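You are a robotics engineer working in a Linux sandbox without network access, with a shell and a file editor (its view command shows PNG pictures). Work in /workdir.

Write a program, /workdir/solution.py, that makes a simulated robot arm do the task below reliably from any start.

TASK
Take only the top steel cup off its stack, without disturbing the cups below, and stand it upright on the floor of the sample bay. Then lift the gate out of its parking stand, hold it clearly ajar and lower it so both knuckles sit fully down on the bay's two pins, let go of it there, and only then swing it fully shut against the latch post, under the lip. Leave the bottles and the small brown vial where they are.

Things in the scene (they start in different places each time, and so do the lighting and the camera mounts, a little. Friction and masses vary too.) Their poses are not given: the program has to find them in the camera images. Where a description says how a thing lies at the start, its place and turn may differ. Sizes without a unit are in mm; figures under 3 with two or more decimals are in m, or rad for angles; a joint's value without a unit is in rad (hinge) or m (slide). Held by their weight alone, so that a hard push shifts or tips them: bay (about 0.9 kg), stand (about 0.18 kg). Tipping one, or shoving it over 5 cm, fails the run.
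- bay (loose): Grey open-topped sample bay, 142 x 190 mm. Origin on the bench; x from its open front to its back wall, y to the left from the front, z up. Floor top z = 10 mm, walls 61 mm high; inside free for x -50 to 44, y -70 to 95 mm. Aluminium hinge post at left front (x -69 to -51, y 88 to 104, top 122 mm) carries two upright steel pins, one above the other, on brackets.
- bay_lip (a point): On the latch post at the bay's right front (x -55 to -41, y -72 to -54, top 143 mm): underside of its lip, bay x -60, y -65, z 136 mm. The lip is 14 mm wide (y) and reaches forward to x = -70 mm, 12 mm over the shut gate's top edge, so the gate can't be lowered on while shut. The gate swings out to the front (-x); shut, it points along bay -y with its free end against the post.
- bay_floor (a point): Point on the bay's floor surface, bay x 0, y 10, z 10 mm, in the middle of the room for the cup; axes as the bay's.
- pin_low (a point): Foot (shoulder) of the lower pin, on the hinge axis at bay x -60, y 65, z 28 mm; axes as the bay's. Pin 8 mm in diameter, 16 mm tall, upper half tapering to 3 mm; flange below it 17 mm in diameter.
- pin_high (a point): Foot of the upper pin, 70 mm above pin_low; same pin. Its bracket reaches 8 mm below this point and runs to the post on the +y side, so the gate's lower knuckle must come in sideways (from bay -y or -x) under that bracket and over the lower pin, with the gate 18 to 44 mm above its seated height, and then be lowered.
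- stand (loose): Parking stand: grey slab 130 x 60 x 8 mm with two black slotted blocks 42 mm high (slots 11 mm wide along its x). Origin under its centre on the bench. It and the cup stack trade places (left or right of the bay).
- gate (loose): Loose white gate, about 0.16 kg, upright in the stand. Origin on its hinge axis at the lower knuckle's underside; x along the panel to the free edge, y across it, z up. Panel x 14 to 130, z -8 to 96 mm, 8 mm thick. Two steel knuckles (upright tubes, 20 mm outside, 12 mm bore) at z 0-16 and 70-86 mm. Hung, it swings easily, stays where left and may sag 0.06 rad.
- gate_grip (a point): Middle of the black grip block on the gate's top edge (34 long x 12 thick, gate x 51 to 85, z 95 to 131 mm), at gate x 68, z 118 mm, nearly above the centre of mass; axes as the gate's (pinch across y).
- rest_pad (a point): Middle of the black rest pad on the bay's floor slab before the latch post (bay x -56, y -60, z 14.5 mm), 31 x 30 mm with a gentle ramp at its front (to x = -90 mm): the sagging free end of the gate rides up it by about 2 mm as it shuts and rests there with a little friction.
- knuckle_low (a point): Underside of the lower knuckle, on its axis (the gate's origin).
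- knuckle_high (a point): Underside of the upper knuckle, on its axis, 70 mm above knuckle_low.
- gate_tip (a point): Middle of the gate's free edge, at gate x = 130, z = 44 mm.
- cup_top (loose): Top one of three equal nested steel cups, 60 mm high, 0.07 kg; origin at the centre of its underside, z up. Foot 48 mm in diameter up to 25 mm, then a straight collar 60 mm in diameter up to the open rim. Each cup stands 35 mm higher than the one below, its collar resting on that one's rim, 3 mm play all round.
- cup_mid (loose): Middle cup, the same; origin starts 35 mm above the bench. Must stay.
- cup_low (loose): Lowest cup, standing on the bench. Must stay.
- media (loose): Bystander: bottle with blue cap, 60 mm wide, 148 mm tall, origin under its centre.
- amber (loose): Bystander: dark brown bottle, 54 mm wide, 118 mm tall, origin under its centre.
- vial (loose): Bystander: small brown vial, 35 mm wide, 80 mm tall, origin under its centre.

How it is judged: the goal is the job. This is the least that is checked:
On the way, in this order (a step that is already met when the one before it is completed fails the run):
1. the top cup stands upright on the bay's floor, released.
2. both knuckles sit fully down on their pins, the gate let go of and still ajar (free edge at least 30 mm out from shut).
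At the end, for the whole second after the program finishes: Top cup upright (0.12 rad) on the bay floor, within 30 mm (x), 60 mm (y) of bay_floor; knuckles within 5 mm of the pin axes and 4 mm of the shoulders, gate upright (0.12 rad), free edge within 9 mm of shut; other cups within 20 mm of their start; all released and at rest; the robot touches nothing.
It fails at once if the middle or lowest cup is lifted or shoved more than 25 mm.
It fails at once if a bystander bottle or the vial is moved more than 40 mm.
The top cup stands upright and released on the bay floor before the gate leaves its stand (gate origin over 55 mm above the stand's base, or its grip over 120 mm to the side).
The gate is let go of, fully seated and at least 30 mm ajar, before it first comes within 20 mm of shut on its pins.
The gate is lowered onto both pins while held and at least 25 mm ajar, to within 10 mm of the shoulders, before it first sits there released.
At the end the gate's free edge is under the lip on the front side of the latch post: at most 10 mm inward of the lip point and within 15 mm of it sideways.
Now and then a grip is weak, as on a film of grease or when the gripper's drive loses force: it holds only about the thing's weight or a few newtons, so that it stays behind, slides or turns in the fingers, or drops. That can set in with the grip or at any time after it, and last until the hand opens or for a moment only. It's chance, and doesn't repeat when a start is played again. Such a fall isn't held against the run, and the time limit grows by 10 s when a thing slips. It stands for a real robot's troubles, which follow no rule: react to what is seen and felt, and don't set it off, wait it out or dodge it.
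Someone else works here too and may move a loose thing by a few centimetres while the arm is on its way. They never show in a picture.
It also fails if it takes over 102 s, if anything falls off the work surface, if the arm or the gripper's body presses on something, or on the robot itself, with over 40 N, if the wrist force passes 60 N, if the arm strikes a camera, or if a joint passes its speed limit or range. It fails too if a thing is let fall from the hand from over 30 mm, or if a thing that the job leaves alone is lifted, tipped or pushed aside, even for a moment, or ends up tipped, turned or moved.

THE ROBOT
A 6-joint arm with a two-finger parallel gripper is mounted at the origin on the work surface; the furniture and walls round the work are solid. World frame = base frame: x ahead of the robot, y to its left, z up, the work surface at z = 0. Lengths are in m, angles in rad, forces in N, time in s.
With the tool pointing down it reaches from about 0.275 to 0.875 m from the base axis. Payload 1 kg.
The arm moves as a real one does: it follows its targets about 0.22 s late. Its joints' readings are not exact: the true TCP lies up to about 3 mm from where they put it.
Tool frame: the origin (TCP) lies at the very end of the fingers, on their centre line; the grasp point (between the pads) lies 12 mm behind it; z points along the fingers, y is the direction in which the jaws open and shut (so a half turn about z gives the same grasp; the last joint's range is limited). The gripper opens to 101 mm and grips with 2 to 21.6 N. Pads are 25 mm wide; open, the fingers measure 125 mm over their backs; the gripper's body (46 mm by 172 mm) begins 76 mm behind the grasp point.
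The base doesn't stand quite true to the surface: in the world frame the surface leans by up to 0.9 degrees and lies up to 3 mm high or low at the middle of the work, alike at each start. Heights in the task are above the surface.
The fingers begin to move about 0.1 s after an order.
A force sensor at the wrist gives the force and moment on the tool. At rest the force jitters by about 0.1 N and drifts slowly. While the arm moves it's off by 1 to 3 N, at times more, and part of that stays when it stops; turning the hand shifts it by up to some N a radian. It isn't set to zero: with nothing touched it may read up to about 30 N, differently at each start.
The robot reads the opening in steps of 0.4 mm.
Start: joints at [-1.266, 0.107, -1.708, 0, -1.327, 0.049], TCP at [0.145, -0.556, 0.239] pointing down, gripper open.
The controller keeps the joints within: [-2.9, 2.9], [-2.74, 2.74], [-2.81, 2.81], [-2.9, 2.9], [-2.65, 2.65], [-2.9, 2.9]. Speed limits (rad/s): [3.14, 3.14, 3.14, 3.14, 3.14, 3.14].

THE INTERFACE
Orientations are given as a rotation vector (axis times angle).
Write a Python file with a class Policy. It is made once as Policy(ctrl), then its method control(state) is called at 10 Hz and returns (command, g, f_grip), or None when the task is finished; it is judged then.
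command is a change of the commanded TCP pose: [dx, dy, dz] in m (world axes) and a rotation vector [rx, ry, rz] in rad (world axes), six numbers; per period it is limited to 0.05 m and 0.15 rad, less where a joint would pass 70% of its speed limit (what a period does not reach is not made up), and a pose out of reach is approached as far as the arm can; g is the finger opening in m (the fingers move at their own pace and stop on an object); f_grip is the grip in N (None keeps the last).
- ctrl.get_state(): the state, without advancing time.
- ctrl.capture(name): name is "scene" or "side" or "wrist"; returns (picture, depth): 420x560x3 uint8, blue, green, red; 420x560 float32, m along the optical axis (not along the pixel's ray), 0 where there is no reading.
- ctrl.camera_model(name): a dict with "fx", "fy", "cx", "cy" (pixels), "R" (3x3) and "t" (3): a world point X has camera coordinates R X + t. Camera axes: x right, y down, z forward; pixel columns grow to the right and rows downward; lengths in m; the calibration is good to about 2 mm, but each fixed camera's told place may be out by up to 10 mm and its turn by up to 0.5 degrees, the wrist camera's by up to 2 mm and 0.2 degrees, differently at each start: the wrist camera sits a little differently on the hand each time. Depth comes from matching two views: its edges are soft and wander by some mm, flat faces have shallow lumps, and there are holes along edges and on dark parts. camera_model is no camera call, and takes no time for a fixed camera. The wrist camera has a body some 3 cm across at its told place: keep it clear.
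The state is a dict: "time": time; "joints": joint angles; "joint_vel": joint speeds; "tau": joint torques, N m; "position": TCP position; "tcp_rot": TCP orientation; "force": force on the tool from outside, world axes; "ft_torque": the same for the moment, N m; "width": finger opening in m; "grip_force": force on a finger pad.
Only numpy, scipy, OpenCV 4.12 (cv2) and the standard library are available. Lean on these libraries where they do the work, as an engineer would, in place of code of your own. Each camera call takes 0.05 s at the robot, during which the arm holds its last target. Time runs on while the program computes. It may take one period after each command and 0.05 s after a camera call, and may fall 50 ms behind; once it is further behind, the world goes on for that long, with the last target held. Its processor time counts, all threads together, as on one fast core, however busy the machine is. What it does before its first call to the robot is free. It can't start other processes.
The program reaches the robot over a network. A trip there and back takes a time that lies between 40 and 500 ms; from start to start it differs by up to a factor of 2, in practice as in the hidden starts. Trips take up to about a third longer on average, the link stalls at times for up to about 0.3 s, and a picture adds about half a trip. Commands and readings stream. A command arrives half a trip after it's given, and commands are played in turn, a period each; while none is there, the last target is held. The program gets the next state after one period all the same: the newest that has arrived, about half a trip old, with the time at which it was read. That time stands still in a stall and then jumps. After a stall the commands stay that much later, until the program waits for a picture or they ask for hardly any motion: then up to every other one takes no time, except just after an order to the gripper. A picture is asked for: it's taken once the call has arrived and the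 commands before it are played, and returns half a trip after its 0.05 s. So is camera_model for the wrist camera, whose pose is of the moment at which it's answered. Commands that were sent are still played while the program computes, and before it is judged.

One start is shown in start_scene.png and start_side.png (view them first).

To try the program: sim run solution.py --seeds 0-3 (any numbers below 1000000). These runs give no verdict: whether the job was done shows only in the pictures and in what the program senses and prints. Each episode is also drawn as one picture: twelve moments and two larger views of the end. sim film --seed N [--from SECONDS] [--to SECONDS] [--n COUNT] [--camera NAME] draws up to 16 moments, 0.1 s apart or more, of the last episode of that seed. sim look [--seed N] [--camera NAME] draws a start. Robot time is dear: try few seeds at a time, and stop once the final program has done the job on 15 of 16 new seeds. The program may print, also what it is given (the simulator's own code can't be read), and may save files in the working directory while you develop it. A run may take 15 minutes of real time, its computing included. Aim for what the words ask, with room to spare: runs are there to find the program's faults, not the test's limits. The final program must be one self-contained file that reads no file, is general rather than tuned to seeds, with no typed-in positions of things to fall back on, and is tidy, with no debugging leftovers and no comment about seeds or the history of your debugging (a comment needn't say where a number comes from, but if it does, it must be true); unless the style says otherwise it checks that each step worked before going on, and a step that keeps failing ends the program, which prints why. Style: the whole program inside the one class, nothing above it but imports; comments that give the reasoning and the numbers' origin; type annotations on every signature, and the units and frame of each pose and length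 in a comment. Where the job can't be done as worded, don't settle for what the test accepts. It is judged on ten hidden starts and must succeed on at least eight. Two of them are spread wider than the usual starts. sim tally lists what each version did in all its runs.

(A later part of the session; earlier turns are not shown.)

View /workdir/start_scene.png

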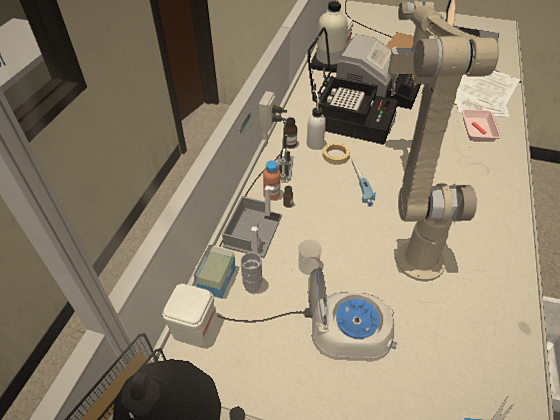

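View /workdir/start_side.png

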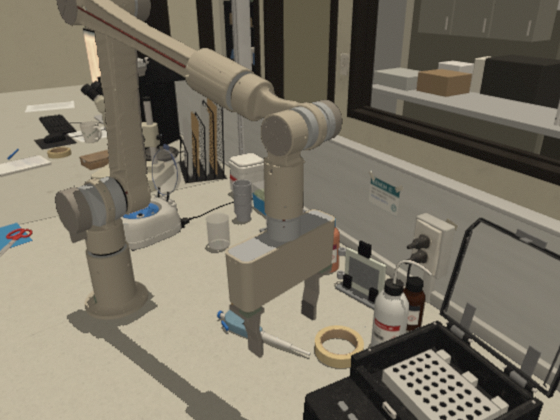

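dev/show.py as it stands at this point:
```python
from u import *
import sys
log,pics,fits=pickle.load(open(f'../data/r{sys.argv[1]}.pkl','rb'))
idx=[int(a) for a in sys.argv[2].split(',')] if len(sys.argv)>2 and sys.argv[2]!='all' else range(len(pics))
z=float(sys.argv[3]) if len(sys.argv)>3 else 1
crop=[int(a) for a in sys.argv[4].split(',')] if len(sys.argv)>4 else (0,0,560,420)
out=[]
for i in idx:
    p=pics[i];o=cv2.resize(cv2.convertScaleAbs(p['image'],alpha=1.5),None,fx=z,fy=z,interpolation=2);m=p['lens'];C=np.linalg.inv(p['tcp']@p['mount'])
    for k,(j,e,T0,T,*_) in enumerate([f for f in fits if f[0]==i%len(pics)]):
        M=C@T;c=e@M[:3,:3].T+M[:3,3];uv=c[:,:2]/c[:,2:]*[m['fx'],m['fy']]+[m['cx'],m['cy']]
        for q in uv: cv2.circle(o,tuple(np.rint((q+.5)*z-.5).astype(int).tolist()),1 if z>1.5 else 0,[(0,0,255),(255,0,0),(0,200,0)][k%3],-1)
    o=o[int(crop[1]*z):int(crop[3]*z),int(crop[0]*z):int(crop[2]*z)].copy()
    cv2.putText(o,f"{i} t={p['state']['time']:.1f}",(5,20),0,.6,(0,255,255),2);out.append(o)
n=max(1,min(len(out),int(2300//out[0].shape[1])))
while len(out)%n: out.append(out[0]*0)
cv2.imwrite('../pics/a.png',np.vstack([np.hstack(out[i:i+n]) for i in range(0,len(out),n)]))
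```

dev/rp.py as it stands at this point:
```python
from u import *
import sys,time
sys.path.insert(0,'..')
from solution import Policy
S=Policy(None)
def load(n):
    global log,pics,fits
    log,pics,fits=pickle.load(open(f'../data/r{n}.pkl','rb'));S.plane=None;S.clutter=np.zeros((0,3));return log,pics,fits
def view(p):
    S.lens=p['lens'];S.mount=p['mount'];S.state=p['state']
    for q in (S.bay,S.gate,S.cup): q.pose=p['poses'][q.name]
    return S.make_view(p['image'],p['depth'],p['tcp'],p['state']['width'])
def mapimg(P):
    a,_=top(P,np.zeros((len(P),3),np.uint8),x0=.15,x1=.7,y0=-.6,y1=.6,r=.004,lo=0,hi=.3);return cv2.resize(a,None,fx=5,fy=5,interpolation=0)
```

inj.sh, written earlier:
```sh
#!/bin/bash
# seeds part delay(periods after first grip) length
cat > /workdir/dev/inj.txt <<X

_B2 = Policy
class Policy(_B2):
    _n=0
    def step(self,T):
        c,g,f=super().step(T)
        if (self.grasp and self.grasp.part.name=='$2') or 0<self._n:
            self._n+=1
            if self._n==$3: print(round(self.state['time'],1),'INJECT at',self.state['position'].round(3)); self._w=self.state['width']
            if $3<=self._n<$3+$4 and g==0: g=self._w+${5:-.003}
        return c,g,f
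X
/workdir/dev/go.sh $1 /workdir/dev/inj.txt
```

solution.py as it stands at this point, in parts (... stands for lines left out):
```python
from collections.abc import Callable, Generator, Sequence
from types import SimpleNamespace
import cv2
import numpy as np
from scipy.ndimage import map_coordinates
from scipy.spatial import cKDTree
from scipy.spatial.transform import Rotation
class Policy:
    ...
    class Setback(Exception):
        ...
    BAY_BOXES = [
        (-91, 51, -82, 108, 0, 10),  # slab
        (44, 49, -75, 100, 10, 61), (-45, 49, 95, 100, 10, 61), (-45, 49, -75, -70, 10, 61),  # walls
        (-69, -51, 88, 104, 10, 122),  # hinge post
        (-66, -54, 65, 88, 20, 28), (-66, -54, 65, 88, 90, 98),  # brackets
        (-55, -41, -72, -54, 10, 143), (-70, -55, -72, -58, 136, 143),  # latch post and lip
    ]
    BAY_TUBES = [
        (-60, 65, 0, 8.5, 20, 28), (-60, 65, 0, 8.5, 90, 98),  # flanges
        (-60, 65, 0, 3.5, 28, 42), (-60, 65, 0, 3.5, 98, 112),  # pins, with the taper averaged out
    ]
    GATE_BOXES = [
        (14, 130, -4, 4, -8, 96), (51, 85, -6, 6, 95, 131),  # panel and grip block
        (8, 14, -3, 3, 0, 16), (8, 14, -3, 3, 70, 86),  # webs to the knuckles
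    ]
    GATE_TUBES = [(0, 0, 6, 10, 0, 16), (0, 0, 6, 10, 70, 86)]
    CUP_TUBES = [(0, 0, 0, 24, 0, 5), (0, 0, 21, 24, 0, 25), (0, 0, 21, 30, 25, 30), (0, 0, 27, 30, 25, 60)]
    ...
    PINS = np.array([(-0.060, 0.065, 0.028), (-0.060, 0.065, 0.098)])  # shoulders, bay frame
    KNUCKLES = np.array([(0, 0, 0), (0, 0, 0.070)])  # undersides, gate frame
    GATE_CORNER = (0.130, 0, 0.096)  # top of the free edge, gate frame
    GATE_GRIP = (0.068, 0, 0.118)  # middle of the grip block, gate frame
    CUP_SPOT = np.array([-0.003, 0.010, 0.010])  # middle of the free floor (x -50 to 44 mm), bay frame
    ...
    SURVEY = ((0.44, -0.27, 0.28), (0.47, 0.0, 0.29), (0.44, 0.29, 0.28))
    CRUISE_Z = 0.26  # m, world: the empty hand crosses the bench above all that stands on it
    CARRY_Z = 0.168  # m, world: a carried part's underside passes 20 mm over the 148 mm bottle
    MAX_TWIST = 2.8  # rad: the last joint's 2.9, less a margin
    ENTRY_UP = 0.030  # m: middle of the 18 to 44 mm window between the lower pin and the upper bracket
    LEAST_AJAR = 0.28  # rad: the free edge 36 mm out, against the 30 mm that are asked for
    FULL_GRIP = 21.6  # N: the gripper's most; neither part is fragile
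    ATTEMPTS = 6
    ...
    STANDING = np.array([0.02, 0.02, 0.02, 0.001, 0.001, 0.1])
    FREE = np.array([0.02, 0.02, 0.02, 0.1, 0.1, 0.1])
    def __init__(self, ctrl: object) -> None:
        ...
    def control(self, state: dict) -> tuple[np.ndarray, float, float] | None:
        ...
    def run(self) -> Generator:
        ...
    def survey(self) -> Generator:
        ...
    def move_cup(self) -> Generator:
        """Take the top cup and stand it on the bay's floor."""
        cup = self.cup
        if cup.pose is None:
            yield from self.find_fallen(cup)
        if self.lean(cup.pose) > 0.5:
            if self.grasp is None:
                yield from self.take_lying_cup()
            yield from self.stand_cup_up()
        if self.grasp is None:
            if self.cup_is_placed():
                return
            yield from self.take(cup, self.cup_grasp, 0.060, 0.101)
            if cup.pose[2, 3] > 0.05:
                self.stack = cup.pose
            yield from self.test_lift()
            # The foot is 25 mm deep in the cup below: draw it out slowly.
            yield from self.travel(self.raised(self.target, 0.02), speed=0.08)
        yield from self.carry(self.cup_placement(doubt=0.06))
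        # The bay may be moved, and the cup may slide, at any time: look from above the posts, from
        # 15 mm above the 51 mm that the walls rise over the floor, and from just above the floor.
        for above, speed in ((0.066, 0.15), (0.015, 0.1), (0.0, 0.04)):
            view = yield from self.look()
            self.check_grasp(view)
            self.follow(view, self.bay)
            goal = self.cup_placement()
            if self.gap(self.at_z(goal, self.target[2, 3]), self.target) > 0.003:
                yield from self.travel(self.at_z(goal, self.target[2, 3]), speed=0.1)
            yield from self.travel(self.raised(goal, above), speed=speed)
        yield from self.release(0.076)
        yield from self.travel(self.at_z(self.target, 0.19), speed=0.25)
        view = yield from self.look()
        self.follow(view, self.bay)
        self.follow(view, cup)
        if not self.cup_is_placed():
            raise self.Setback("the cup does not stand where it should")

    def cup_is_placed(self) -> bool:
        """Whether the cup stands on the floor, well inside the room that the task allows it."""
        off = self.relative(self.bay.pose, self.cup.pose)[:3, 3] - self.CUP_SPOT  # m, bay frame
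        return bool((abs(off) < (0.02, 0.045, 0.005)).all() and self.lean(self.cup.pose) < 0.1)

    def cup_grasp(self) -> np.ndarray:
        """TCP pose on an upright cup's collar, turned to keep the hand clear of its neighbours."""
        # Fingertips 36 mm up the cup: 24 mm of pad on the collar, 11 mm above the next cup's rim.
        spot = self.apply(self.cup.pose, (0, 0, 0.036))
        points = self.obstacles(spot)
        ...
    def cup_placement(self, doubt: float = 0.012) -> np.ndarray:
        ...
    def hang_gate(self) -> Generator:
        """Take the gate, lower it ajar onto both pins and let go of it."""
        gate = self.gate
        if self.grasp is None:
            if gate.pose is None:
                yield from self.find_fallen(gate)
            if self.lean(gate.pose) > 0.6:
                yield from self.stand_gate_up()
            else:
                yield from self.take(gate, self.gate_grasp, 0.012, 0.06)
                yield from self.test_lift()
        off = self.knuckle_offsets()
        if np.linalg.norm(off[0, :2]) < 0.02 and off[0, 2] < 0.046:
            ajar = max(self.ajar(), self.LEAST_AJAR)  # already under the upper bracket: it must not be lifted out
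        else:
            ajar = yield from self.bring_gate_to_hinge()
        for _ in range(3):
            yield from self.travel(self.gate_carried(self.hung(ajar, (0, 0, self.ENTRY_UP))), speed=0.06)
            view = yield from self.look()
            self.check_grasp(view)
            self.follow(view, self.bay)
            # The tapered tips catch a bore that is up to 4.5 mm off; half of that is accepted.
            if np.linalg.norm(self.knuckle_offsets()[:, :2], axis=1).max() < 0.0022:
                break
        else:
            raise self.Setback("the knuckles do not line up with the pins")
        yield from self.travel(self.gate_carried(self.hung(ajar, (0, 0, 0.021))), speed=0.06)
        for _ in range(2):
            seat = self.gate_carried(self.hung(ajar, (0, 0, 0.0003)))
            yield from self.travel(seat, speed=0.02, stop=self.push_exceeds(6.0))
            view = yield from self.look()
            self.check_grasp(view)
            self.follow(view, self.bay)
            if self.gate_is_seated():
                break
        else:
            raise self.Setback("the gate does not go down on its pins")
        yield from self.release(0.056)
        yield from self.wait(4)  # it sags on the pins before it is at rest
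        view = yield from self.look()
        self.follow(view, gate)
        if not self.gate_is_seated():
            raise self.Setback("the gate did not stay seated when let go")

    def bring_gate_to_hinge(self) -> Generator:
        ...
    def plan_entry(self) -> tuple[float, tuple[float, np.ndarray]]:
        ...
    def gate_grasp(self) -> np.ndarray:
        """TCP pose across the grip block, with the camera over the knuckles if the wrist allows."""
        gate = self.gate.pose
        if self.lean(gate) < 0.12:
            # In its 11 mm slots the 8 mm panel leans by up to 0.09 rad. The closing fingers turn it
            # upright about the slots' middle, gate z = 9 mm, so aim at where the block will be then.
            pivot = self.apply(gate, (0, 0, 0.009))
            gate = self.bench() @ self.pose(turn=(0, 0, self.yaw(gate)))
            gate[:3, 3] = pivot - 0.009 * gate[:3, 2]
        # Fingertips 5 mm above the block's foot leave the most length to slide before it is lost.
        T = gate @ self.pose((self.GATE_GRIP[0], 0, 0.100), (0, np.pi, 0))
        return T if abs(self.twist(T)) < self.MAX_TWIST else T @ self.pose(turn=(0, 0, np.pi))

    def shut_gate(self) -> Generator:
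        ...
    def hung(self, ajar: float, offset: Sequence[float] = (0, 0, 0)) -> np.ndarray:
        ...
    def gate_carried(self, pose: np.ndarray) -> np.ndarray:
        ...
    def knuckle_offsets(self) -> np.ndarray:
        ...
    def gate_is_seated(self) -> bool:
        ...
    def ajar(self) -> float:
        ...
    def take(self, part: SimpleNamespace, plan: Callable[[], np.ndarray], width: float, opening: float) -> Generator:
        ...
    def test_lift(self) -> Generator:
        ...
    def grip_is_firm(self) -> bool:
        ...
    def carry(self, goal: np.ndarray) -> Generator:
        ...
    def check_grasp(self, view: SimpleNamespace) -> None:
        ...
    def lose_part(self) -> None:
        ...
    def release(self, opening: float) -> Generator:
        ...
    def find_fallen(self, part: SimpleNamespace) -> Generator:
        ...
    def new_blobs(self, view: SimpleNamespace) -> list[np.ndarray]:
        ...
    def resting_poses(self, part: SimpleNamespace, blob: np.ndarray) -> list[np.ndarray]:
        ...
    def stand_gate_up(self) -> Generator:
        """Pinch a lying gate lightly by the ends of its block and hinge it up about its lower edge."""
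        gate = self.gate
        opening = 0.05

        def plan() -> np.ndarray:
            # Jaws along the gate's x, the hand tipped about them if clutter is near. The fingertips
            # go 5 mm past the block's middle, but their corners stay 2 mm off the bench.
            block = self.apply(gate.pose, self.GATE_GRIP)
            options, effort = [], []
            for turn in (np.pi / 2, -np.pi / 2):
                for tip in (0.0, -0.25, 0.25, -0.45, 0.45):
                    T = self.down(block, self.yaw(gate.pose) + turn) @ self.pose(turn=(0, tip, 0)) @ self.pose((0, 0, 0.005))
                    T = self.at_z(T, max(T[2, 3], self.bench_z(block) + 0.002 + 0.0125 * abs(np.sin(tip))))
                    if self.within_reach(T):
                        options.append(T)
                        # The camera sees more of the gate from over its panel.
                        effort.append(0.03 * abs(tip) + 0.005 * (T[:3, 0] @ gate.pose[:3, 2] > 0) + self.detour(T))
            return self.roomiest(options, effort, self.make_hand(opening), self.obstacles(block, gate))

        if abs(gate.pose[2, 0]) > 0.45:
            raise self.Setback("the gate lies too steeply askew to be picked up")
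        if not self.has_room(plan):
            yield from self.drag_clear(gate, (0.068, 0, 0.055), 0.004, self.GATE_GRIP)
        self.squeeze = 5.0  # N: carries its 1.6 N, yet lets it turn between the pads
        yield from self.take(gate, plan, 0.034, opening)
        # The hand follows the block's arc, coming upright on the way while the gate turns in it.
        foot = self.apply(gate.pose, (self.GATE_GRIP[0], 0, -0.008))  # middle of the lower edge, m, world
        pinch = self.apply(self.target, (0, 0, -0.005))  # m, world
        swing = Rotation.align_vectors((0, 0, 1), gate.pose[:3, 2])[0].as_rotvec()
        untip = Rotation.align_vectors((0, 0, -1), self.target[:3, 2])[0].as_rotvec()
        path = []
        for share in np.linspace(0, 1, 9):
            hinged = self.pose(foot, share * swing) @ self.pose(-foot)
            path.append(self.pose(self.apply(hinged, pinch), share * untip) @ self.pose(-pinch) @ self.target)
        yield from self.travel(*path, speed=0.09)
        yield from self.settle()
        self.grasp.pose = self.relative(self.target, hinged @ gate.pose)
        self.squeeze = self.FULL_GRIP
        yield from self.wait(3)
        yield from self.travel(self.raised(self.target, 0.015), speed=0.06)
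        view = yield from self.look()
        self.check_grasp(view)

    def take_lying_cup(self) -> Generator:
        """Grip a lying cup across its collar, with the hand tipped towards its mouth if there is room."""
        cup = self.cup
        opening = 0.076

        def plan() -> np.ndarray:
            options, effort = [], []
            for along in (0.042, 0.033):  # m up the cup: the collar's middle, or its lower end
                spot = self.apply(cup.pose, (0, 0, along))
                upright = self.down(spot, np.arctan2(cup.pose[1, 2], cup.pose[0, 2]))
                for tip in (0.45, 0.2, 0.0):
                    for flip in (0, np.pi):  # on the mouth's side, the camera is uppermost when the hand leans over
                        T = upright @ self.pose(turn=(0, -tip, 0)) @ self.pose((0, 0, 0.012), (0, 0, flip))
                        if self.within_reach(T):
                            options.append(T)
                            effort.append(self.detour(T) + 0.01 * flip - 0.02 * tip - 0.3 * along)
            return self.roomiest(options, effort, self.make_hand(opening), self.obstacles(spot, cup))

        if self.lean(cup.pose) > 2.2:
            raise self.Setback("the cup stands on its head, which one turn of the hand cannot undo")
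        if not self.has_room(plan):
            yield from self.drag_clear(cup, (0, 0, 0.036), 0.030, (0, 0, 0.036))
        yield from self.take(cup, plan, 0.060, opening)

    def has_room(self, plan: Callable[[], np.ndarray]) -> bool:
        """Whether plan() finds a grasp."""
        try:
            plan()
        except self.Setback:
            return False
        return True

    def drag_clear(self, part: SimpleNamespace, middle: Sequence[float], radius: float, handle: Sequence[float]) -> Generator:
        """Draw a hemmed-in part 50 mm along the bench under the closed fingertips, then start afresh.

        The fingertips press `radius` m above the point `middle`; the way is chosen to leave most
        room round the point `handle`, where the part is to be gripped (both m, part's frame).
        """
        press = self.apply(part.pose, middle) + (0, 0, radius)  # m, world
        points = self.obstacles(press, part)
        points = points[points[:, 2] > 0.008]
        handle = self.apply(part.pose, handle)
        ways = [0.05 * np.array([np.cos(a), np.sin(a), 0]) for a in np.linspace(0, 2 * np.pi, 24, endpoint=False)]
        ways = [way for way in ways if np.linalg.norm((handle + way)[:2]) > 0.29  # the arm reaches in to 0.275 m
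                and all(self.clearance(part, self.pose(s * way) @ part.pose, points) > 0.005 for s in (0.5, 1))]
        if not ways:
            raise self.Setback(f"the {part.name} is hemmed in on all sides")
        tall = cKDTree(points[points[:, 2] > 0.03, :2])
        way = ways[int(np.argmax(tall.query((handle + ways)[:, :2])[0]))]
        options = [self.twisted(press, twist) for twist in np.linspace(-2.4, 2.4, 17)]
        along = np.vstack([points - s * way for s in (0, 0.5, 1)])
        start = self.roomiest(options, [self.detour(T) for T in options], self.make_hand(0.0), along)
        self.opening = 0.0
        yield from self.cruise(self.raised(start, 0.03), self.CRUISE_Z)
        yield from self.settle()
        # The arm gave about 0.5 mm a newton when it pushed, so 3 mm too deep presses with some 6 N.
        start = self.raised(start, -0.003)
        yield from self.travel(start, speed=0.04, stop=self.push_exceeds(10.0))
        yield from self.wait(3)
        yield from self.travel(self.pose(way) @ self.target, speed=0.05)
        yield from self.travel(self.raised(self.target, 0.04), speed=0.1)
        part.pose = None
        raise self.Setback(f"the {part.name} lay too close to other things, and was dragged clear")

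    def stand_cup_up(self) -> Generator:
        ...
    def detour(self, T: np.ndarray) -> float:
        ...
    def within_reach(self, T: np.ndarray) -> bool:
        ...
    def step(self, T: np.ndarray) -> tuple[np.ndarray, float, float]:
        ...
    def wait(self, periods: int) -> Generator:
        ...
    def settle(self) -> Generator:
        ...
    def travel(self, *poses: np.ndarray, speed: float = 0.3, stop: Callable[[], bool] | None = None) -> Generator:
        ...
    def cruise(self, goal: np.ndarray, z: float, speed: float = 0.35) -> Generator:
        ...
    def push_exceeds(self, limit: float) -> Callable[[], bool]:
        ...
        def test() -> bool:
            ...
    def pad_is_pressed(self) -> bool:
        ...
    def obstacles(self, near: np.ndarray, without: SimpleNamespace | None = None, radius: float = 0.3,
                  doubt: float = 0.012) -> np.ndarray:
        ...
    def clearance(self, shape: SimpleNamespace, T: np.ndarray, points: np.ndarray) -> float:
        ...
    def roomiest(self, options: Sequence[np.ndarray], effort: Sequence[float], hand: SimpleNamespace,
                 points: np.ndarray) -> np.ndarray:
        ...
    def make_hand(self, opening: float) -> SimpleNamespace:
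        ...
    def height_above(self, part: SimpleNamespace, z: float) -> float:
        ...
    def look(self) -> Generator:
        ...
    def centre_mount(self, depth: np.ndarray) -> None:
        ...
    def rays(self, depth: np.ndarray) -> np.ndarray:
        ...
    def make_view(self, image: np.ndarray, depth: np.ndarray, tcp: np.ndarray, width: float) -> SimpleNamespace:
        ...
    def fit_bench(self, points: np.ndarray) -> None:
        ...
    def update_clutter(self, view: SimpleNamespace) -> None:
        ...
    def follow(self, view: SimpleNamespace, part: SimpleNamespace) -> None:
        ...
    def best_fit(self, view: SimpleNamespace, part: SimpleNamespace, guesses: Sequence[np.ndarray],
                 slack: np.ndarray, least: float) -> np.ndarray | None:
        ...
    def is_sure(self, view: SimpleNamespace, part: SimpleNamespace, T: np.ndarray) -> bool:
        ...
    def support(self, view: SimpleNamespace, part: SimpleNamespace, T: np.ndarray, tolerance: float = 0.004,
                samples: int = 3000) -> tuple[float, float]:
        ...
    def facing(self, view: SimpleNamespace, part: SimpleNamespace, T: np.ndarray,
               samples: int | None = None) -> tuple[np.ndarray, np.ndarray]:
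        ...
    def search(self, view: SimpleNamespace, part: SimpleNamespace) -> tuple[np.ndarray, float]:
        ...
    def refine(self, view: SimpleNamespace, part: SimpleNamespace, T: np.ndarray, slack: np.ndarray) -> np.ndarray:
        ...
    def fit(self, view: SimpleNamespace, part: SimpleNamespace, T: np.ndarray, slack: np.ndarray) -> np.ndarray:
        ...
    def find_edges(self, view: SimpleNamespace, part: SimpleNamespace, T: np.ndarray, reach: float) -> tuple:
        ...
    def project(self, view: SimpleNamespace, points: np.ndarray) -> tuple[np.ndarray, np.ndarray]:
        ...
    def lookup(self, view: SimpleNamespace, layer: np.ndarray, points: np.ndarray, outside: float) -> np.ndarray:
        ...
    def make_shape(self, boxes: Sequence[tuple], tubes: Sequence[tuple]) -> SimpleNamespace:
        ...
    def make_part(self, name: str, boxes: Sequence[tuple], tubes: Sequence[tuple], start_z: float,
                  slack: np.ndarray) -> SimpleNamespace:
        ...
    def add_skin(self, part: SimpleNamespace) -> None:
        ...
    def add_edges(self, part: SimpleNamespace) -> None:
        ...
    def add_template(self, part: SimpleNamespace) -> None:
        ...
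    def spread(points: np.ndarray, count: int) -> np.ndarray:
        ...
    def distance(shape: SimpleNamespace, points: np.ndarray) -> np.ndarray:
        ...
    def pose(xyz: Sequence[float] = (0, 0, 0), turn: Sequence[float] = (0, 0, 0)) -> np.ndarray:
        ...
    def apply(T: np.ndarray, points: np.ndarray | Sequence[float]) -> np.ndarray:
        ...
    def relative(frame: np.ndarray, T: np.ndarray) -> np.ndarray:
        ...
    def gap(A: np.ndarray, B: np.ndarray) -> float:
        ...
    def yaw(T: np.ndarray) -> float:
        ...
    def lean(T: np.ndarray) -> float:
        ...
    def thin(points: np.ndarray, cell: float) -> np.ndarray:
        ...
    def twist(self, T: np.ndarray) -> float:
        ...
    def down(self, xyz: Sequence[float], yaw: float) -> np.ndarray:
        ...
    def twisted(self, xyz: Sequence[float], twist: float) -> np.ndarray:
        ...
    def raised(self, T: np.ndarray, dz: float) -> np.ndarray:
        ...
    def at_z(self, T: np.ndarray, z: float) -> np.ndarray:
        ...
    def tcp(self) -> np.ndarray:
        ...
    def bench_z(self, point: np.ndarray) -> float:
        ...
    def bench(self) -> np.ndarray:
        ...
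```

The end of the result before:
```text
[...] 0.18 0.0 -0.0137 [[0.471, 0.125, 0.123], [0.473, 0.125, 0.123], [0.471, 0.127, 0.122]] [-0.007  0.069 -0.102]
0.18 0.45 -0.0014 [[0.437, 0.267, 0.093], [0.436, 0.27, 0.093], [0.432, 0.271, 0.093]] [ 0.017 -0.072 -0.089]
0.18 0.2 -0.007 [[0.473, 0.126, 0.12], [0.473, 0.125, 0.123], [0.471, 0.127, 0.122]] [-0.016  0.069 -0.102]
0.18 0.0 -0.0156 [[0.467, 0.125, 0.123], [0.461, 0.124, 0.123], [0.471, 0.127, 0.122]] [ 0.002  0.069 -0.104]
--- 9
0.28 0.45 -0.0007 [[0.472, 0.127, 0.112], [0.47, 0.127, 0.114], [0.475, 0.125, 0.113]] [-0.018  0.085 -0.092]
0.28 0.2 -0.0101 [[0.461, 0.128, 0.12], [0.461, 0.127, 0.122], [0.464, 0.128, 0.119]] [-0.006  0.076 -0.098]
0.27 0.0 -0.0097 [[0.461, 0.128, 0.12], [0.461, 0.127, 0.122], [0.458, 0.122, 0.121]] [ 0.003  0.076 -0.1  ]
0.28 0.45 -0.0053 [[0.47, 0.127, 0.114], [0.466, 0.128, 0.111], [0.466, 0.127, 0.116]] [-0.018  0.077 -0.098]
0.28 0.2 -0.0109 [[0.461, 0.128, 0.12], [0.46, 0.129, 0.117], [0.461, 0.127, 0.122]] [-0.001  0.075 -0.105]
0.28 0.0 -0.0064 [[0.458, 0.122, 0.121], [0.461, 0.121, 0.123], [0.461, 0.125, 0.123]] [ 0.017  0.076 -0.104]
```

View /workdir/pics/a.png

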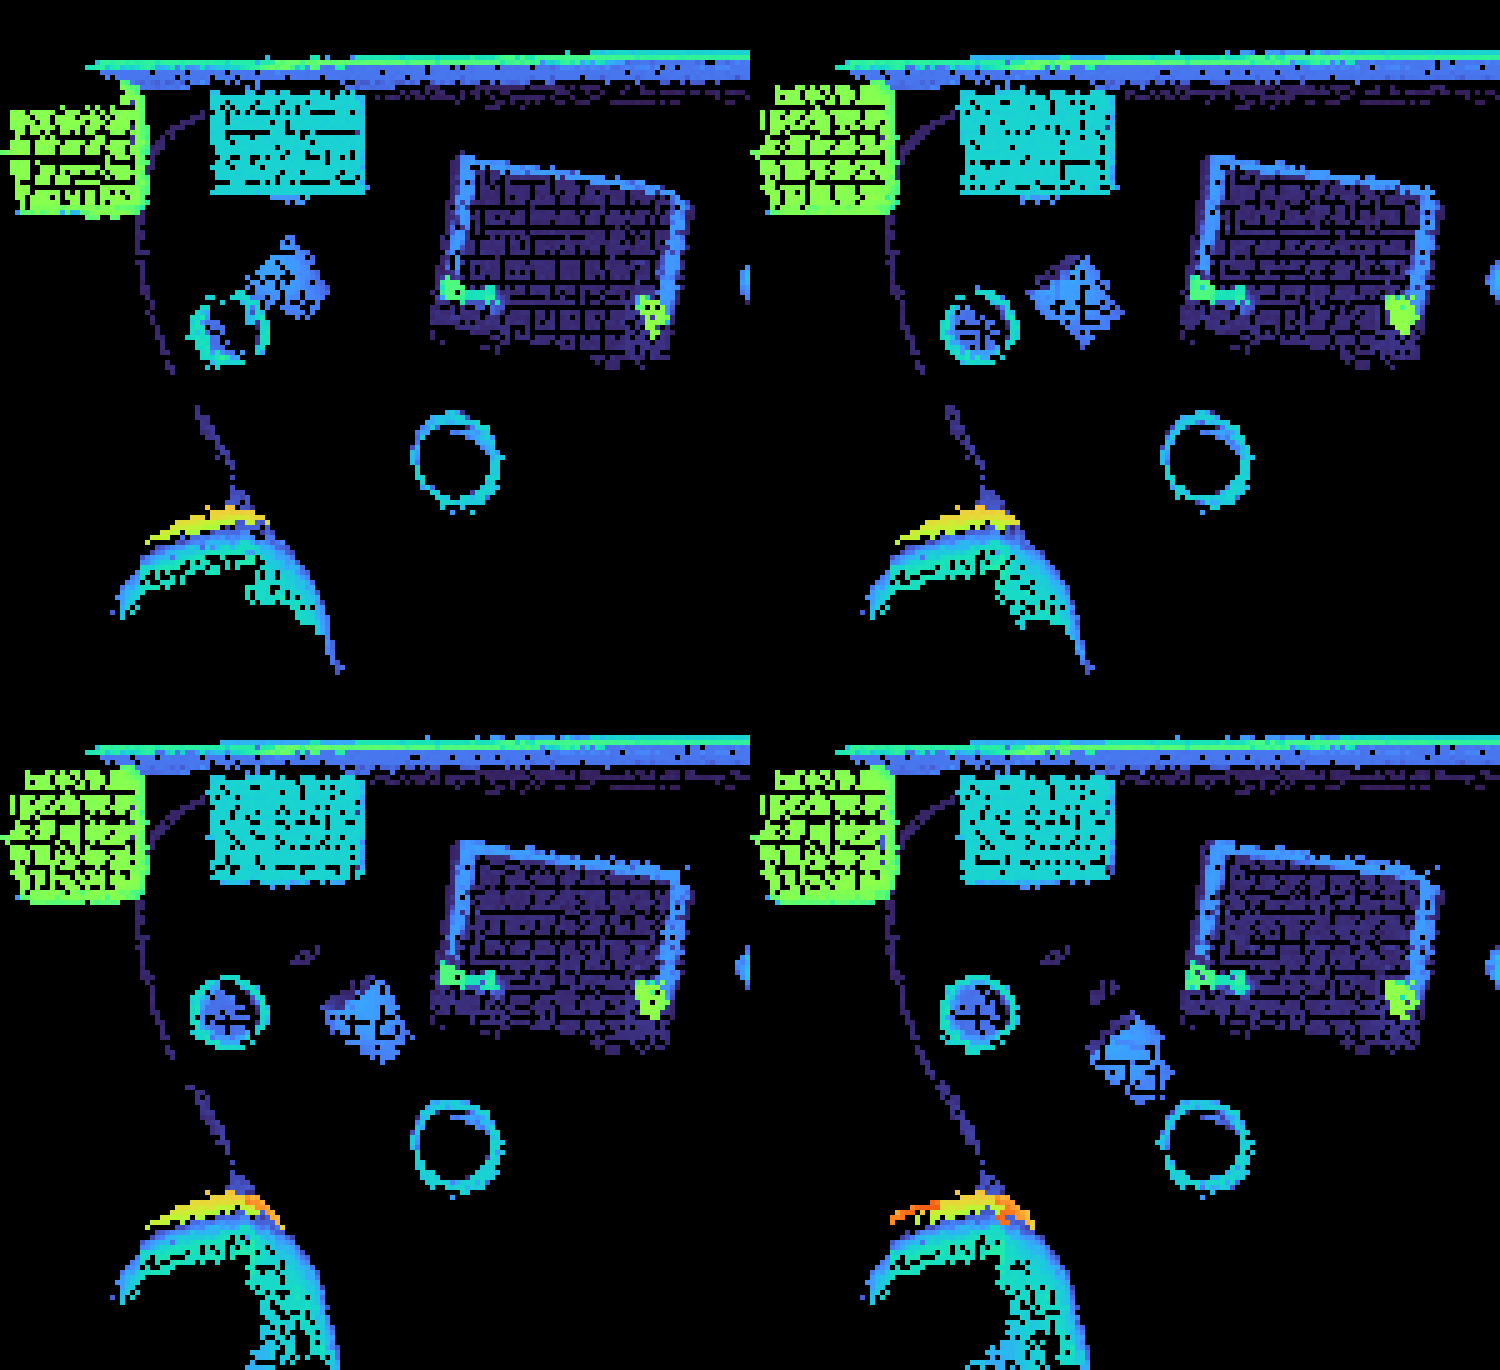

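```bash
cd /workdir; python3 - <<'E'
s=open('solution.py').read()
def rep(a,b):
    global s
    assert s.count(a)==1,(s.count(a),a)
    s=s.replace(a,b)
rep('''        gate = self.gate
        opening = 0.05

        def plan() -> np.ndarray:
''','''        gate = self.gate

        def grasps() -> tuple[list[np.ndarray], list[float]]:
''')
rep('''            return self.roomiest(options, effort, self.make_hand(opening), self.obstacles(block, gate))
''','''            return options, effort
''')
rep('''        if not self.has_room(plan):
            yield from self.drag_clear(gate, (0.068, 0, 0.055), 0.004, self.GATE_GRIP)
        self.squeeze = 5.0  # N: carries its 1.6 N, yet lets it turn between the pads
        yield from self.take(gate, plan, 0.034, opening)
''','''        panel = self.apply(gate.pose, (0.068, 0, 0.055)) + (0, 0, 0.004)  # middle of its upper face, m, world
        plan = yield from self.make_room(gate, grasps, 0.05, panel)
        self.squeeze = 5.0  # N: carries its 1.6 N, yet lets it turn between the pads
        yield from self.take(gate, plan, 0.034, 0.05)
''')
a=s.index('        cup = self.cup\n        opening = 0.076\n'); b=s.index('        options = [self.twisted(press, twist)')
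s=s[:a]+'''        cup = self.cup

        def grasps() -> tuple[list[np.ndarray], list[float]]:
            options, effort = [], []
            upright = self.down(self.apply(cup.pose, (0, 0, 0.04)), np.arctan2(cup.pose[1, 2], cup.pose[0, 2]))
            for depth in (0.012, 0.005):  # m past the cup's axis: at the pads' middle, or near their tips
                for tip in (0.45, 0.2, 0.0):
                    for flip in (0, np.pi):  # on the mouth's side, the camera is uppermost when the hand leans over
                        T = upright @ self.pose(turn=(0, -tip, 0)) @ self.pose((0, 0, depth), (0, 0, flip))
                        if self.within_reach(T):
                            options.append(T)
                            effort.append(self.detour(T) + 0.01 * flip - 0.02 * tip - depth)
            return options, effort

        if self.lean(cup.pose) > 2.2:
            raise self.Setback("the cup stands on its head, which one turn of the hand cannot undo")
        collar = self.apply(cup.pose, (0, 0, 0.036)) + (0, 0, 0.030)  # its top, m, world
        plan = yield from self.make_room(cup, grasps, 0.072, collar)
        yield from self.take(cup, plan, 0.060, 0.072)

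    def make_room(self, part: SimpleNamespace, grasps: Callable[[], tuple], opening: float, press: np.ndarray) -> Generator:
        """Return a plan for take() from the TCP poses and efforts of grasps(), with the hand `opening` m open.

        If there is room for none of them, the closed fingertips press on the point `press` (m, world)
        and draw the part along the bench to where there is most room; the stage then starts afresh.
        """
        hand = self.make_hand(opening)

        def plan() -> np.ndarray:
            return self.roomiest(*grasps(), hand, self.obstacles(press, part))

        def room(way: np.ndarray) -> float:
            return max((self.clearance(hand, self.pose(way) @ T, points) for T in options), default=0.0)

        points = self.obstacles(press, part, 0.25)
        points, options = points[points[:, 2] > 0.008], grasps()[0]
        if room(np.zeros(3)) > 0.003:  # as much as a closer look may take off it
            return plan
        ways = [length * np.array([np.cos(a), np.sin(a), 0]) for length in (0.035, 0.06) for a in np.arange(16) * np.pi / 8]
        ways = [way for way in ways if np.linalg.norm((press + way)[:2]) > 0.32  # the arm reaches in to 0.275 m
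                and all(self.clearance(part, self.pose(s * way) @ part.pose, points) > 0.005 for s in (0.5, 1))]
        if not ways:
            raise self.Setback(f"the {part.name} is hemmed in on all sides")
        way = max(ways, key=room)
'''+s[b:]
rep('''        options = [self.twisted(press, twist) for twist in np.linspace(-2.4, 2.4, 17)]
        along = np.vstack([points - s * way for s in (0, 0.5, 1)])
        start = self.roomiest(options, [self.detour(T) for T in options], self.make_hand(0.0), along)
''','''        starts = [self.twisted(press, twist) for twist in np.linspace(-2.4, 2.4, 17)]
        along = np.vstack([points - s * way for s in (0, 0.5, 1)])
        start = self.roomiest(starts, [self.detour(T) for T in starts], self.make_hand(0.0), along)
''')
rep('''        start = self.raised(start, -0.003)
        yield from self.travel(start, speed''','''        yield from self.travel(self.raised(start, -0.003), speed''')
open('solution.py','w').write(s)
E
grep -n "has_room\|drag_clear" solution.py; dev/inj.sh 14 cup 32 4
```

```text
seed 14: ran (23.21 s, 1.2 s of it while the program computed)
  peaks (forces smoothed over 0.04 s; joint_speed as a share of its limit): {'wrist_N': 1.42, 'joint_speed': 0.37}
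  printed:
    16.9 INJECT at [0.45  0.261 0.205]
    17.9 s, move_cup: the cup slipped out of the hand
    21.4 s, move_cup: the cup stands on its head, which one turn of the hand cannot undo
    21.4 s, move_cup: the cup stands on its head, which one turn of the hand cannot undo
    21.4 s, move_cup: the cup stands on its head, which one turn of the hand cannot undo
    21.4 s, move_cup: the cup stands on its head, which one turn of the hand cannot undo
    21.4 s, move_cup: the cup stands on its head, which one turn of the hand cannot undo
    Giving up: move_cup failed 6 times, for the reasons above.
    end: cup [-145.6  168.3   54.8] knuckles [[28.9, -288.3, -13.8], [29.6, -287.6, -13.8]] out -28.6 bay [0.51  0.014] -0.14
    log 2892199
seed 14 drawn, picture: /workdir/pics/film_39_14.png
1 run
```

```bash
cd /workdir/dev; tail -4 ../data/r2892199.txt; python3 show.py 2892199 6 2
```

View /workdir/pics/a.png

```text
15.1 [5] room 12.8 twist -2.8 wall 0.6524
21.4 [6] follow bay sup [0.85 0.99] shift [ 2.8 -0.  -0.1] lean 0.007  w 100.6 pad 0.0
21.4 [6] search cup 0.12 [0.22  0.264 0.072] 0.42
21.4 [6] best_fit cup 26 (array([0.39 , 0.201, 0.056]), array([-0.38, -0.04, -0.93]), array([0.49, 0.91]))
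```

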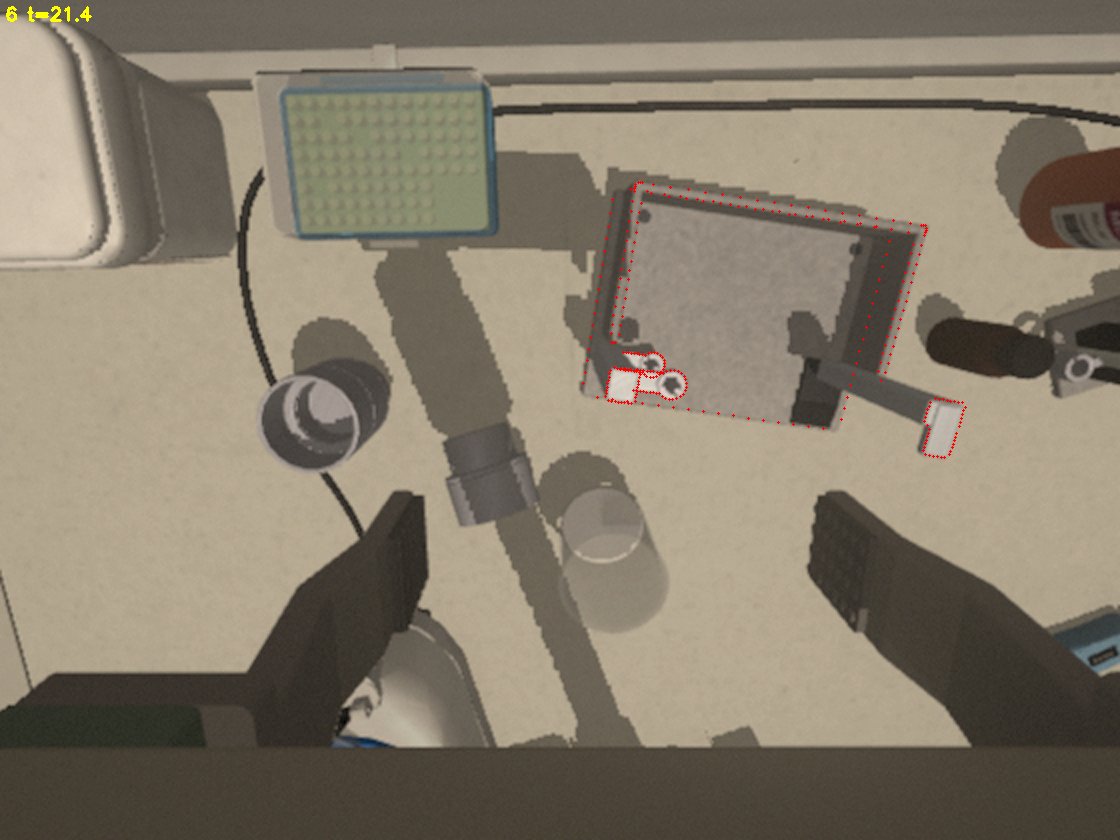

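```bash
cd /workdir/dev; cat > b3.py <<'E'
from rp import *
from types import SimpleNamespace
def go(n,idx):
    log,pics,fits=load(n)
    S.wall_x=.6524
    for i,p in enumerate(pics[:idx+1]):
        v=view(p); S.grasp=None
        if i==5: S.grasp=SimpleNamespace(part=S.cup,width=.06,opening=.1,pose=S.relative(p['tcp'],S.raised(S.cup.pose,.015)))
        S.update_clutter(v)
        if i==2: S.background=S.clutter
    S.follow(v,S.bay)
    for blob in S.new_blobs(v):
        g=S.resting_poses(S.cup,blob); print(n,idx,'blob',len(blob),blob.mean(0))
        rough=[S.support(v,S.cup,T,.008,300)[0] for T in g]
        for k in np.argsort(rough)[::-1][:7]:
            T=S.refine(v,S.cup,g[k],S.FREE)
            d=abs(S.distance(S.cup,S.apply(np.linalg.inv(T),blob)))
            print('  ',k,round(rough[k],2),T[:3,3].round(3),T[:3,2].round(2),np.round(S.support(v,S.cup,T),2),np.round(S.support(v,S.cup,T,.0025),2),'expl',(d<.002).mean().round(2),np.median(d).round(4))
go(2892199,6); go(2835421,6); go(2835421,7); go(2835421,9); go(2796191,6)
E
python3 b3.py
```

```text
2892199 6 blob 1466 [0.3892 0.1971 0.053 ]
   1 0.26 [0.39  0.201 0.056] [-0.38 -0.04 -0.93] [0.49 0.91] [0.33 0.82] expl 0.59 0.0017
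   15 0.24 [0.412 0.209 0.024] [-0.93 -0.3   0.21] [0.44 0.99] [0.41 0.98] expl 0.99 0.0006
   11 0.22 [0.415 0.191 0.02 ] [-0.95  0.14  0.27] [0.2  0.74] [0.13 0.68] expl 0.74 0.0011
   10 0.21 [0.406 0.172 0.028] [-0.76  0.64  0.1 ] [0.13 0.64] [0.01 0.51] expl 0.67 0.0012
   9 0.16 [0.396 0.161 0.031] [-0.47  0.88  0.  ] [0.05 0.57] [-0.03  0.46] expl 0.6 0.0015
   20 0.16 [0.396 0.233 0.033] [-0.5  -0.87 -0.03] [0.15 0.68] [0.06 0.58] expl 0.65 0.0013
   14 0.14 [0.412 0.209 0.024] [-0.93 -0.3   0.21] [0.45 0.99] [0.41 0.98] expl 0.99 0.0006
2892199 6 blob 473 [0.3229 0.1276 0.0631]
   25 -0.15 [0.271 0.119 0.06 ] [ 0.99 -0.17  0.  ] [-0.33  0.22] [-0.39  0.15] expl 0.19 0.0181
   24 -0.2 [0.271 0.122 0.06 ] [ 0.98 -0.22 -0.  ] [-0.33  0.22] [-0.38  0.16] expl 0.18 0.0177
   2 -0.21 [0.273 0.11  0.061] [ 1.   -0.   -0.04] [-0.34  0.2 ] [-0.4   0.12] expl 0.2 0.0188
   3 -0.27 [0.275 0.105 0.059] [0.99 0.15 0.04] [-0.34  0.19] [-0.41  0.13] expl 0.19 0.0192
   10 -0.27 [0.304 0.072 0.067] [-0.39  0.9  -0.18] [-0.47  0.14] [-0.51  0.1 ] expl 0.13 0.0242
   23 -0.28 [0.271 0.124 0.06 ] [ 0.97 -0.23 -0.  ] [-0.34  0.21] [-0.39  0.15] expl 0.16 0.0168
   9 -0.29 [0.307 0.078 0.061] [-0.21  0.98 -0.05] [-0.39  0.18] [-0.44  0.12] expl 0.13 0.0189
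2835421 6 blob 1479 [0.4772 0.2441 0.0529]
   7 0.26 [0.451 0.231 0.024] [0.72 0.66 0.19] [0.37 0.93] [0.32 0.89] expl 0.98 0.0006
   6 0.26 [0.452 0.231 0.024] [0.72 0.66 0.19] [0.39 0.96] [0.34 0.92] expl 0.99 0.0006
   1 0.21 [0.485 0.258 0.06 ] [-0.49 -0.15 -0.86] [-0.01  0.48] [-0.13  0.33] expl 0.62 0.0015
   9 0.2 [0.465 0.222 0.025] [0.41 0.9  0.17] [0.16 0.68] [0.08 0.6 ] expl 0.79 0.001
   23 0.18 [0.444 0.275 0.042] [ 0.86 -0.44 -0.25] [0.05 0.56] [-0.04  0.45] expl 0.61 0.0013
   10 0.17 [0.472 0.22  0.029] [0.25 0.96 0.09] [0.1  0.61] [0.01 0.51] expl 0.73 0.0012
   8 0.16 [0.452 0.232 0.024] [0.72 0.66 0.19] [0.4  0.96] [0.35 0.94] expl 0.98 0.0006
2835421 6 blob 535 [0.327  0.1306 0.065 ]
   15 -0.23 [0.363 0.116 0.06 ] [-1.   -0.04 -0.01] [-0.31  0.27] [-0.39  0.2 ] expl 0.47 0.0023
   0 -0.24 [0.341 0.117 0.028] [-0.16 -0.05  0.99] [-0.3   0.28] [-0.38  0.2 ] expl 0.38 0.0031
   14 -0.26 [0.363 0.114 0.06 ] [-1.    0.03  0.  ] [-0.32  0.27] [-0.39  0.2 ] expl 0.45 0.0028
   13 -0.32 [0.363 0.113 0.059] [-1.    0.05  0.  ] [-0.3   0.28] [-0.38  0.21] expl 0.43 0.0028
   25 -0.34 [0.296 0.121 0.062] [ 0.94 -0.33 -0.02] [-0.37  0.24] [-0.44  0.18] expl 0.35 0.0046
   9 -0.35 [0.339 0.081 0.069] [-0.16  0.98 -0.16] [-0.52  0.14] [-0.56  0.1 ] expl 0.35 0.0035
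   18 -0.36 [0.348 0.142 0.064] [-0.62 -0.78 -0.09] [-0.36  0.23] [-0.44  0.16] expl 0.38 0.0041
2835421 7 blob 1734 [0.4628 0.219  0.0468]
   1 0.42 [0.462 0.225 0.062] [-0.21 -0.25 -0.94] [-0.02  0.48] [-0.11  0.36] expl 0.49 0.0021
   4 0.41 [0.435 0.199 0.023] [0.76 0.61 0.22] [0.39 0.96] [0.35 0.94] expl 0.97 0.0006
   5 0.39 [0.435 0.199 0.023] [0.76 0.61 0.22] [0.38 0.96] [0.34 0.94] expl 0.97 0.0006
   6 0.32 [0.435 0.199 0.023] [0.76 0.61 0.22] [0.39 0.96] [0.34 0.95] expl 0.97 0.0006
   3 0.28 [0.435 0.199 0.023] [0.76 0.61 0.22] [0.39 0.96] [0.34 0.93] expl 0.97 0.0006
   7 0.25 [0.435 0.199 0.023] [0.76 0.61 0.22] [0.38 0.96] [0.34 0.94] expl 0.97 0.0006
   15 0.24 [0.494 0.24  0.049] [-0.77 -0.45 -0.46] [-0.07  0.45] [-0.17  0.36] expl 0.77 0.0011
2835421 7 blob 631 [0.6262 0.4221 0.1388]
   10 0.23 [0.605 0.367 0.121] [-0.05  0.98 -0.18] [0.37 0.94] [0.22 0.85] expl 0.02 0.0079
   11 0.22 [0.613 0.368 0.119] [-0.25  0.96 -0.15] [0.34 0.95] [0.21 0.86] expl 0.1 0.0087
   12 0.21 [0.623 0.376 0.119] [-0.6   0.79 -0.15] [0.29 0.98] [0.21 0.91] expl 0.03 0.0109
   19 0.19 [0.609 0.452 0.121] [-0.18 -0.97 -0.16] [0.25 0.99] [0.15 0.87] expl 0.08 0.0049
   13 0.19 [0.625 0.401 0.119] [-0.9   0.42 -0.14] [0.27 1.  ] [0.2  0.94] expl 0.17 0.0128
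   17 0.18 [0.623 0.429 0.119] [-0.54 -0.83 -0.14] [0.28 1.  ] [0.18 0.91] expl 0.26 0.0074
   22 0.18 [0.592 0.432 0.12 ] [ 0.33 -0.93 -0.17] [0.26 0.99] [0.16 0.9 ] expl 0.03 0.0115
2835421 9 blob 3927 [0.1382 0.2724 0.0806]
   24 -0.03 [0.11  0.285 0.062] [ 0.75 -0.65 -0.07] [0.01 0.51] [-0.08  0.36] expl 0.2 0.011
   0 -0.03 [0.144 0.303 0.045] [-0.07 -0.42  0.91] [-0.11  0.36] [-0.17  0.27] expl 0.17 0.0105
   25 -0.04 [0.108 0.282 0.063] [ 0.79 -0.61 -0.08] [0.04 0.57] [-0.03  0.44] expl 0.21 0.0116
   5 -0.04 [0.132 0.266 0.071] [0.03 0.81 0.59] [-0.02  0.48] [-0.16  0.35] expl 0.32 0.006
   23 -0.05 [0.113 0.289 0.057] [ 0.69 -0.72  0.01] [0.03 0.55] [-0.07  0.36] expl 0.19 0.011
   22 -0.07 [0.117 0.298 0.066] [ 0.56 -0.82 -0.14] [-0.06  0.42] [-0.13  0.31] expl 0.18 0.0097
   4 -0.08 [0.116 0.275 0.072] [0.86 0.08 0.51] [-0.12  0.4 ] [-0.23  0.3 ] expl 0.24 0.0091
2835421 9 blob 1758 [0.4017 0.175  0.0489]
   5 0.4 [0.375 0.153 0.024] [0.75 0.62 0.21] [0.36 0.93] [0.31 0.91] expl 0.97 0.0006
   1 0.39 [0.406 0.176 0.061] [-0.3  -0.17 -0.94] [0.04 0.54] [-0.1   0.38] expl 0.54 0.0018
   4 0.33 [0.375 0.153 0.024] [0.75 0.62 0.21] [0.36 0.93] [0.31 0.91] expl 0.97 0.0006
   6 0.25 [0.375 0.153 0.024] [0.75 0.62 0.21] [0.36 0.94] [0.31 0.92] expl 0.97 0.0006
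   3 0.24 [0.375 0.153 0.024] [0.75 0.62 0.21] [0.37 0.94] [0.31 0.91] expl 0.97 0.0006
   15 0.21 [0.431 0.197 0.051] [-0.69 -0.54 -0.49] [-0.04  0.47] [-0.13  0.4 ] expl 0.79 0.001
   7 0.18 [0.375 0.153 0.024] [0.75 0.62 0.21] [0.36 0.94] [0.31 0.91] expl 0.97 0.0006
2835421 9 blob 1239 [ 0.0578 -0.0058  0.0127]
   11 0.33 [ 0.072 -0.027 -0.011] [-0.42  0.9  -0.09] [0.25 0.98] [0.18 0.92] expl 0.42 0.0032
   10 0.32 [ 0.067 -0.027 -0.009] [-0.27  0.95 -0.14] [0.26 0.99] [0.19 0.94] expl 0.41 0.0031
   20 0.3 [ 0.058  0.025 -0.008] [ 0.04 -0.98 -0.19] [0.25 0.99] [0.16 0.91] expl 0.41 0.0033
   12 0.29 [ 0.076 -0.026 -0.012] [-0.74  0.67  0.05] [0.2  0.97] [0.14 0.92] expl 0.39 0.0039
   15 0.28 [ 0.073  0.018 -0.012] [-0.68 -0.73  0.06] [0.21 0.98] [0.15 0.92] expl 0.4 0.0039
   8 0.27 [ 0.055 -0.038 -0.007] [ 0.05  0.98 -0.2 ] [0.21 0.98] [0.13 0.88] expl 0.42 0.0031
   17 0.26 [ 0.072  0.021 -0.011] [-0.52 -0.85 -0.04] [0.24 0.99] [0.15 0.93] expl 0.39 0.0038
2796191 6 blob 583 [0.4479 0.151  0.0292]
   0 0.0 [0.457 0.141 0.001] [ 0.03 -0.    1.  ] [0.37 0.74] [0.2  0.63] expl 0.91 0.0009
   20 -0.02 [0.455 0.186 0.033] [ 0.14 -0.99 -0.  ] [-0.26  0.31] [-0.34  0.24] expl 0.56 0.0017
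   19 -0.03 [0.463 0.186 0.032] [-0.04 -1.    0.02] [-0.25  0.31] [-0.35  0.23] expl 0.52 0.0019
   9 -0.05 [0.463 0.105 0.021] [-0.06  0.97  0.24] [-0.24  0.31] [-0.32  0.23] expl 0.4 0.0032
   18 -0.06 [0.472 0.185 0.031] [-0.23 -0.97  0.04] [-0.27  0.3 ] [-0.35  0.24] expl 0.51 0.0019
   8 -0.1 [0.457 0.121 0.026] [-0.03  1.    0.02] [-0.26  0.29] [-0.34  0.21] expl 0.41 0.0034
   11 -0.12 [0.471 0.127 0.026] [-0.58  0.82  0.04] [-0.28  0.27] [-0.36  0.2 ] expl 0.35 0.0044
2796191 6 blob 412 [0.3096 0.1349 0.0584]
   1 -0.28 [0.316 0.119 0.092] [ 0.17 -0.08 -0.98] [-0.15  0.38] [-0.26  0.29] expl 0.56 0.0015
   19 -0.32 [0.319 0.154 0.067] [ 0.14 -0.97 -0.17] [-0.43  0.18] [-0.49  0.13] expl 0.25 0.0057
   20 -0.33 [0.318 0.152 0.067] [ 0.19 -0.97 -0.15] [-0.44  0.18] [-0.48  0.14] expl 0.25 0.0056
   0 -0.33 [0.316 0.114 0.025] [0.17 0.01 0.99] [0.08 0.56] [-0.08  0.44] expl 0.54 0.0016
   21 -0.38 [0.317 0.152 0.067] [ 0.21 -0.97 -0.14] [-0.45  0.17] [-0.49  0.13] expl 0.25 0.0057
   2 -0.41 [0.294 0.111 0.063] [ 0.98  0.21 -0.01] [-0.42  0.21] [-0.48  0.16] expl 0.23 0.0077
   18 -0.42 [0.335 0.147 0.069] [-0.31 -0.94 -0.14] [-0.54  0.12] [-0.57  0.09] expl 0.33 0.0056
2796191 6 blob 355 [0.1578 0.2094 0.0428]
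   23 -0.16 [0.135 0.221 0.054] [ 0.7  -0.71 -0.08] [-0.37  0.11] [-0.4   0.07] expl 0.41 0.0029
   1 -0.21 [0.186 0.203 0.079] [-0.33 -0.32 -0.89] [-0.47  0.18] [-0.53  0.12] expl 0.59 0.0015
   25 -0.21 [0.138 0.193 0.045] [ 0.97 -0.02  0.23] [-0.5   0.11] [-0.54  0.07] expl 0.48 0.0021
   24 -0.21 [0.139 0.193 0.049] [ 1.   -0.01  0.05] [-0.56  0.09] [-0.59  0.06] expl 0.48 0.0021
   22 -0.24 [0.147 0.239 0.047] [ 0.23 -0.97  0.11] [-0.2   0.21] [-0.22  0.16] expl 0.45 0.003
   16 -0.25 [0.189 0.202 0.053] [-0.82 -0.46 -0.33] [-0.61  0.1 ] [-0.65  0.06] expl 0.63 0.0013
   7 -0.26 [0.137 0.178 0.05 ] [0.31 0.95 0.04] [-0.2   0.14] [-0.22  0.09] expl 0.31 0.0051
```

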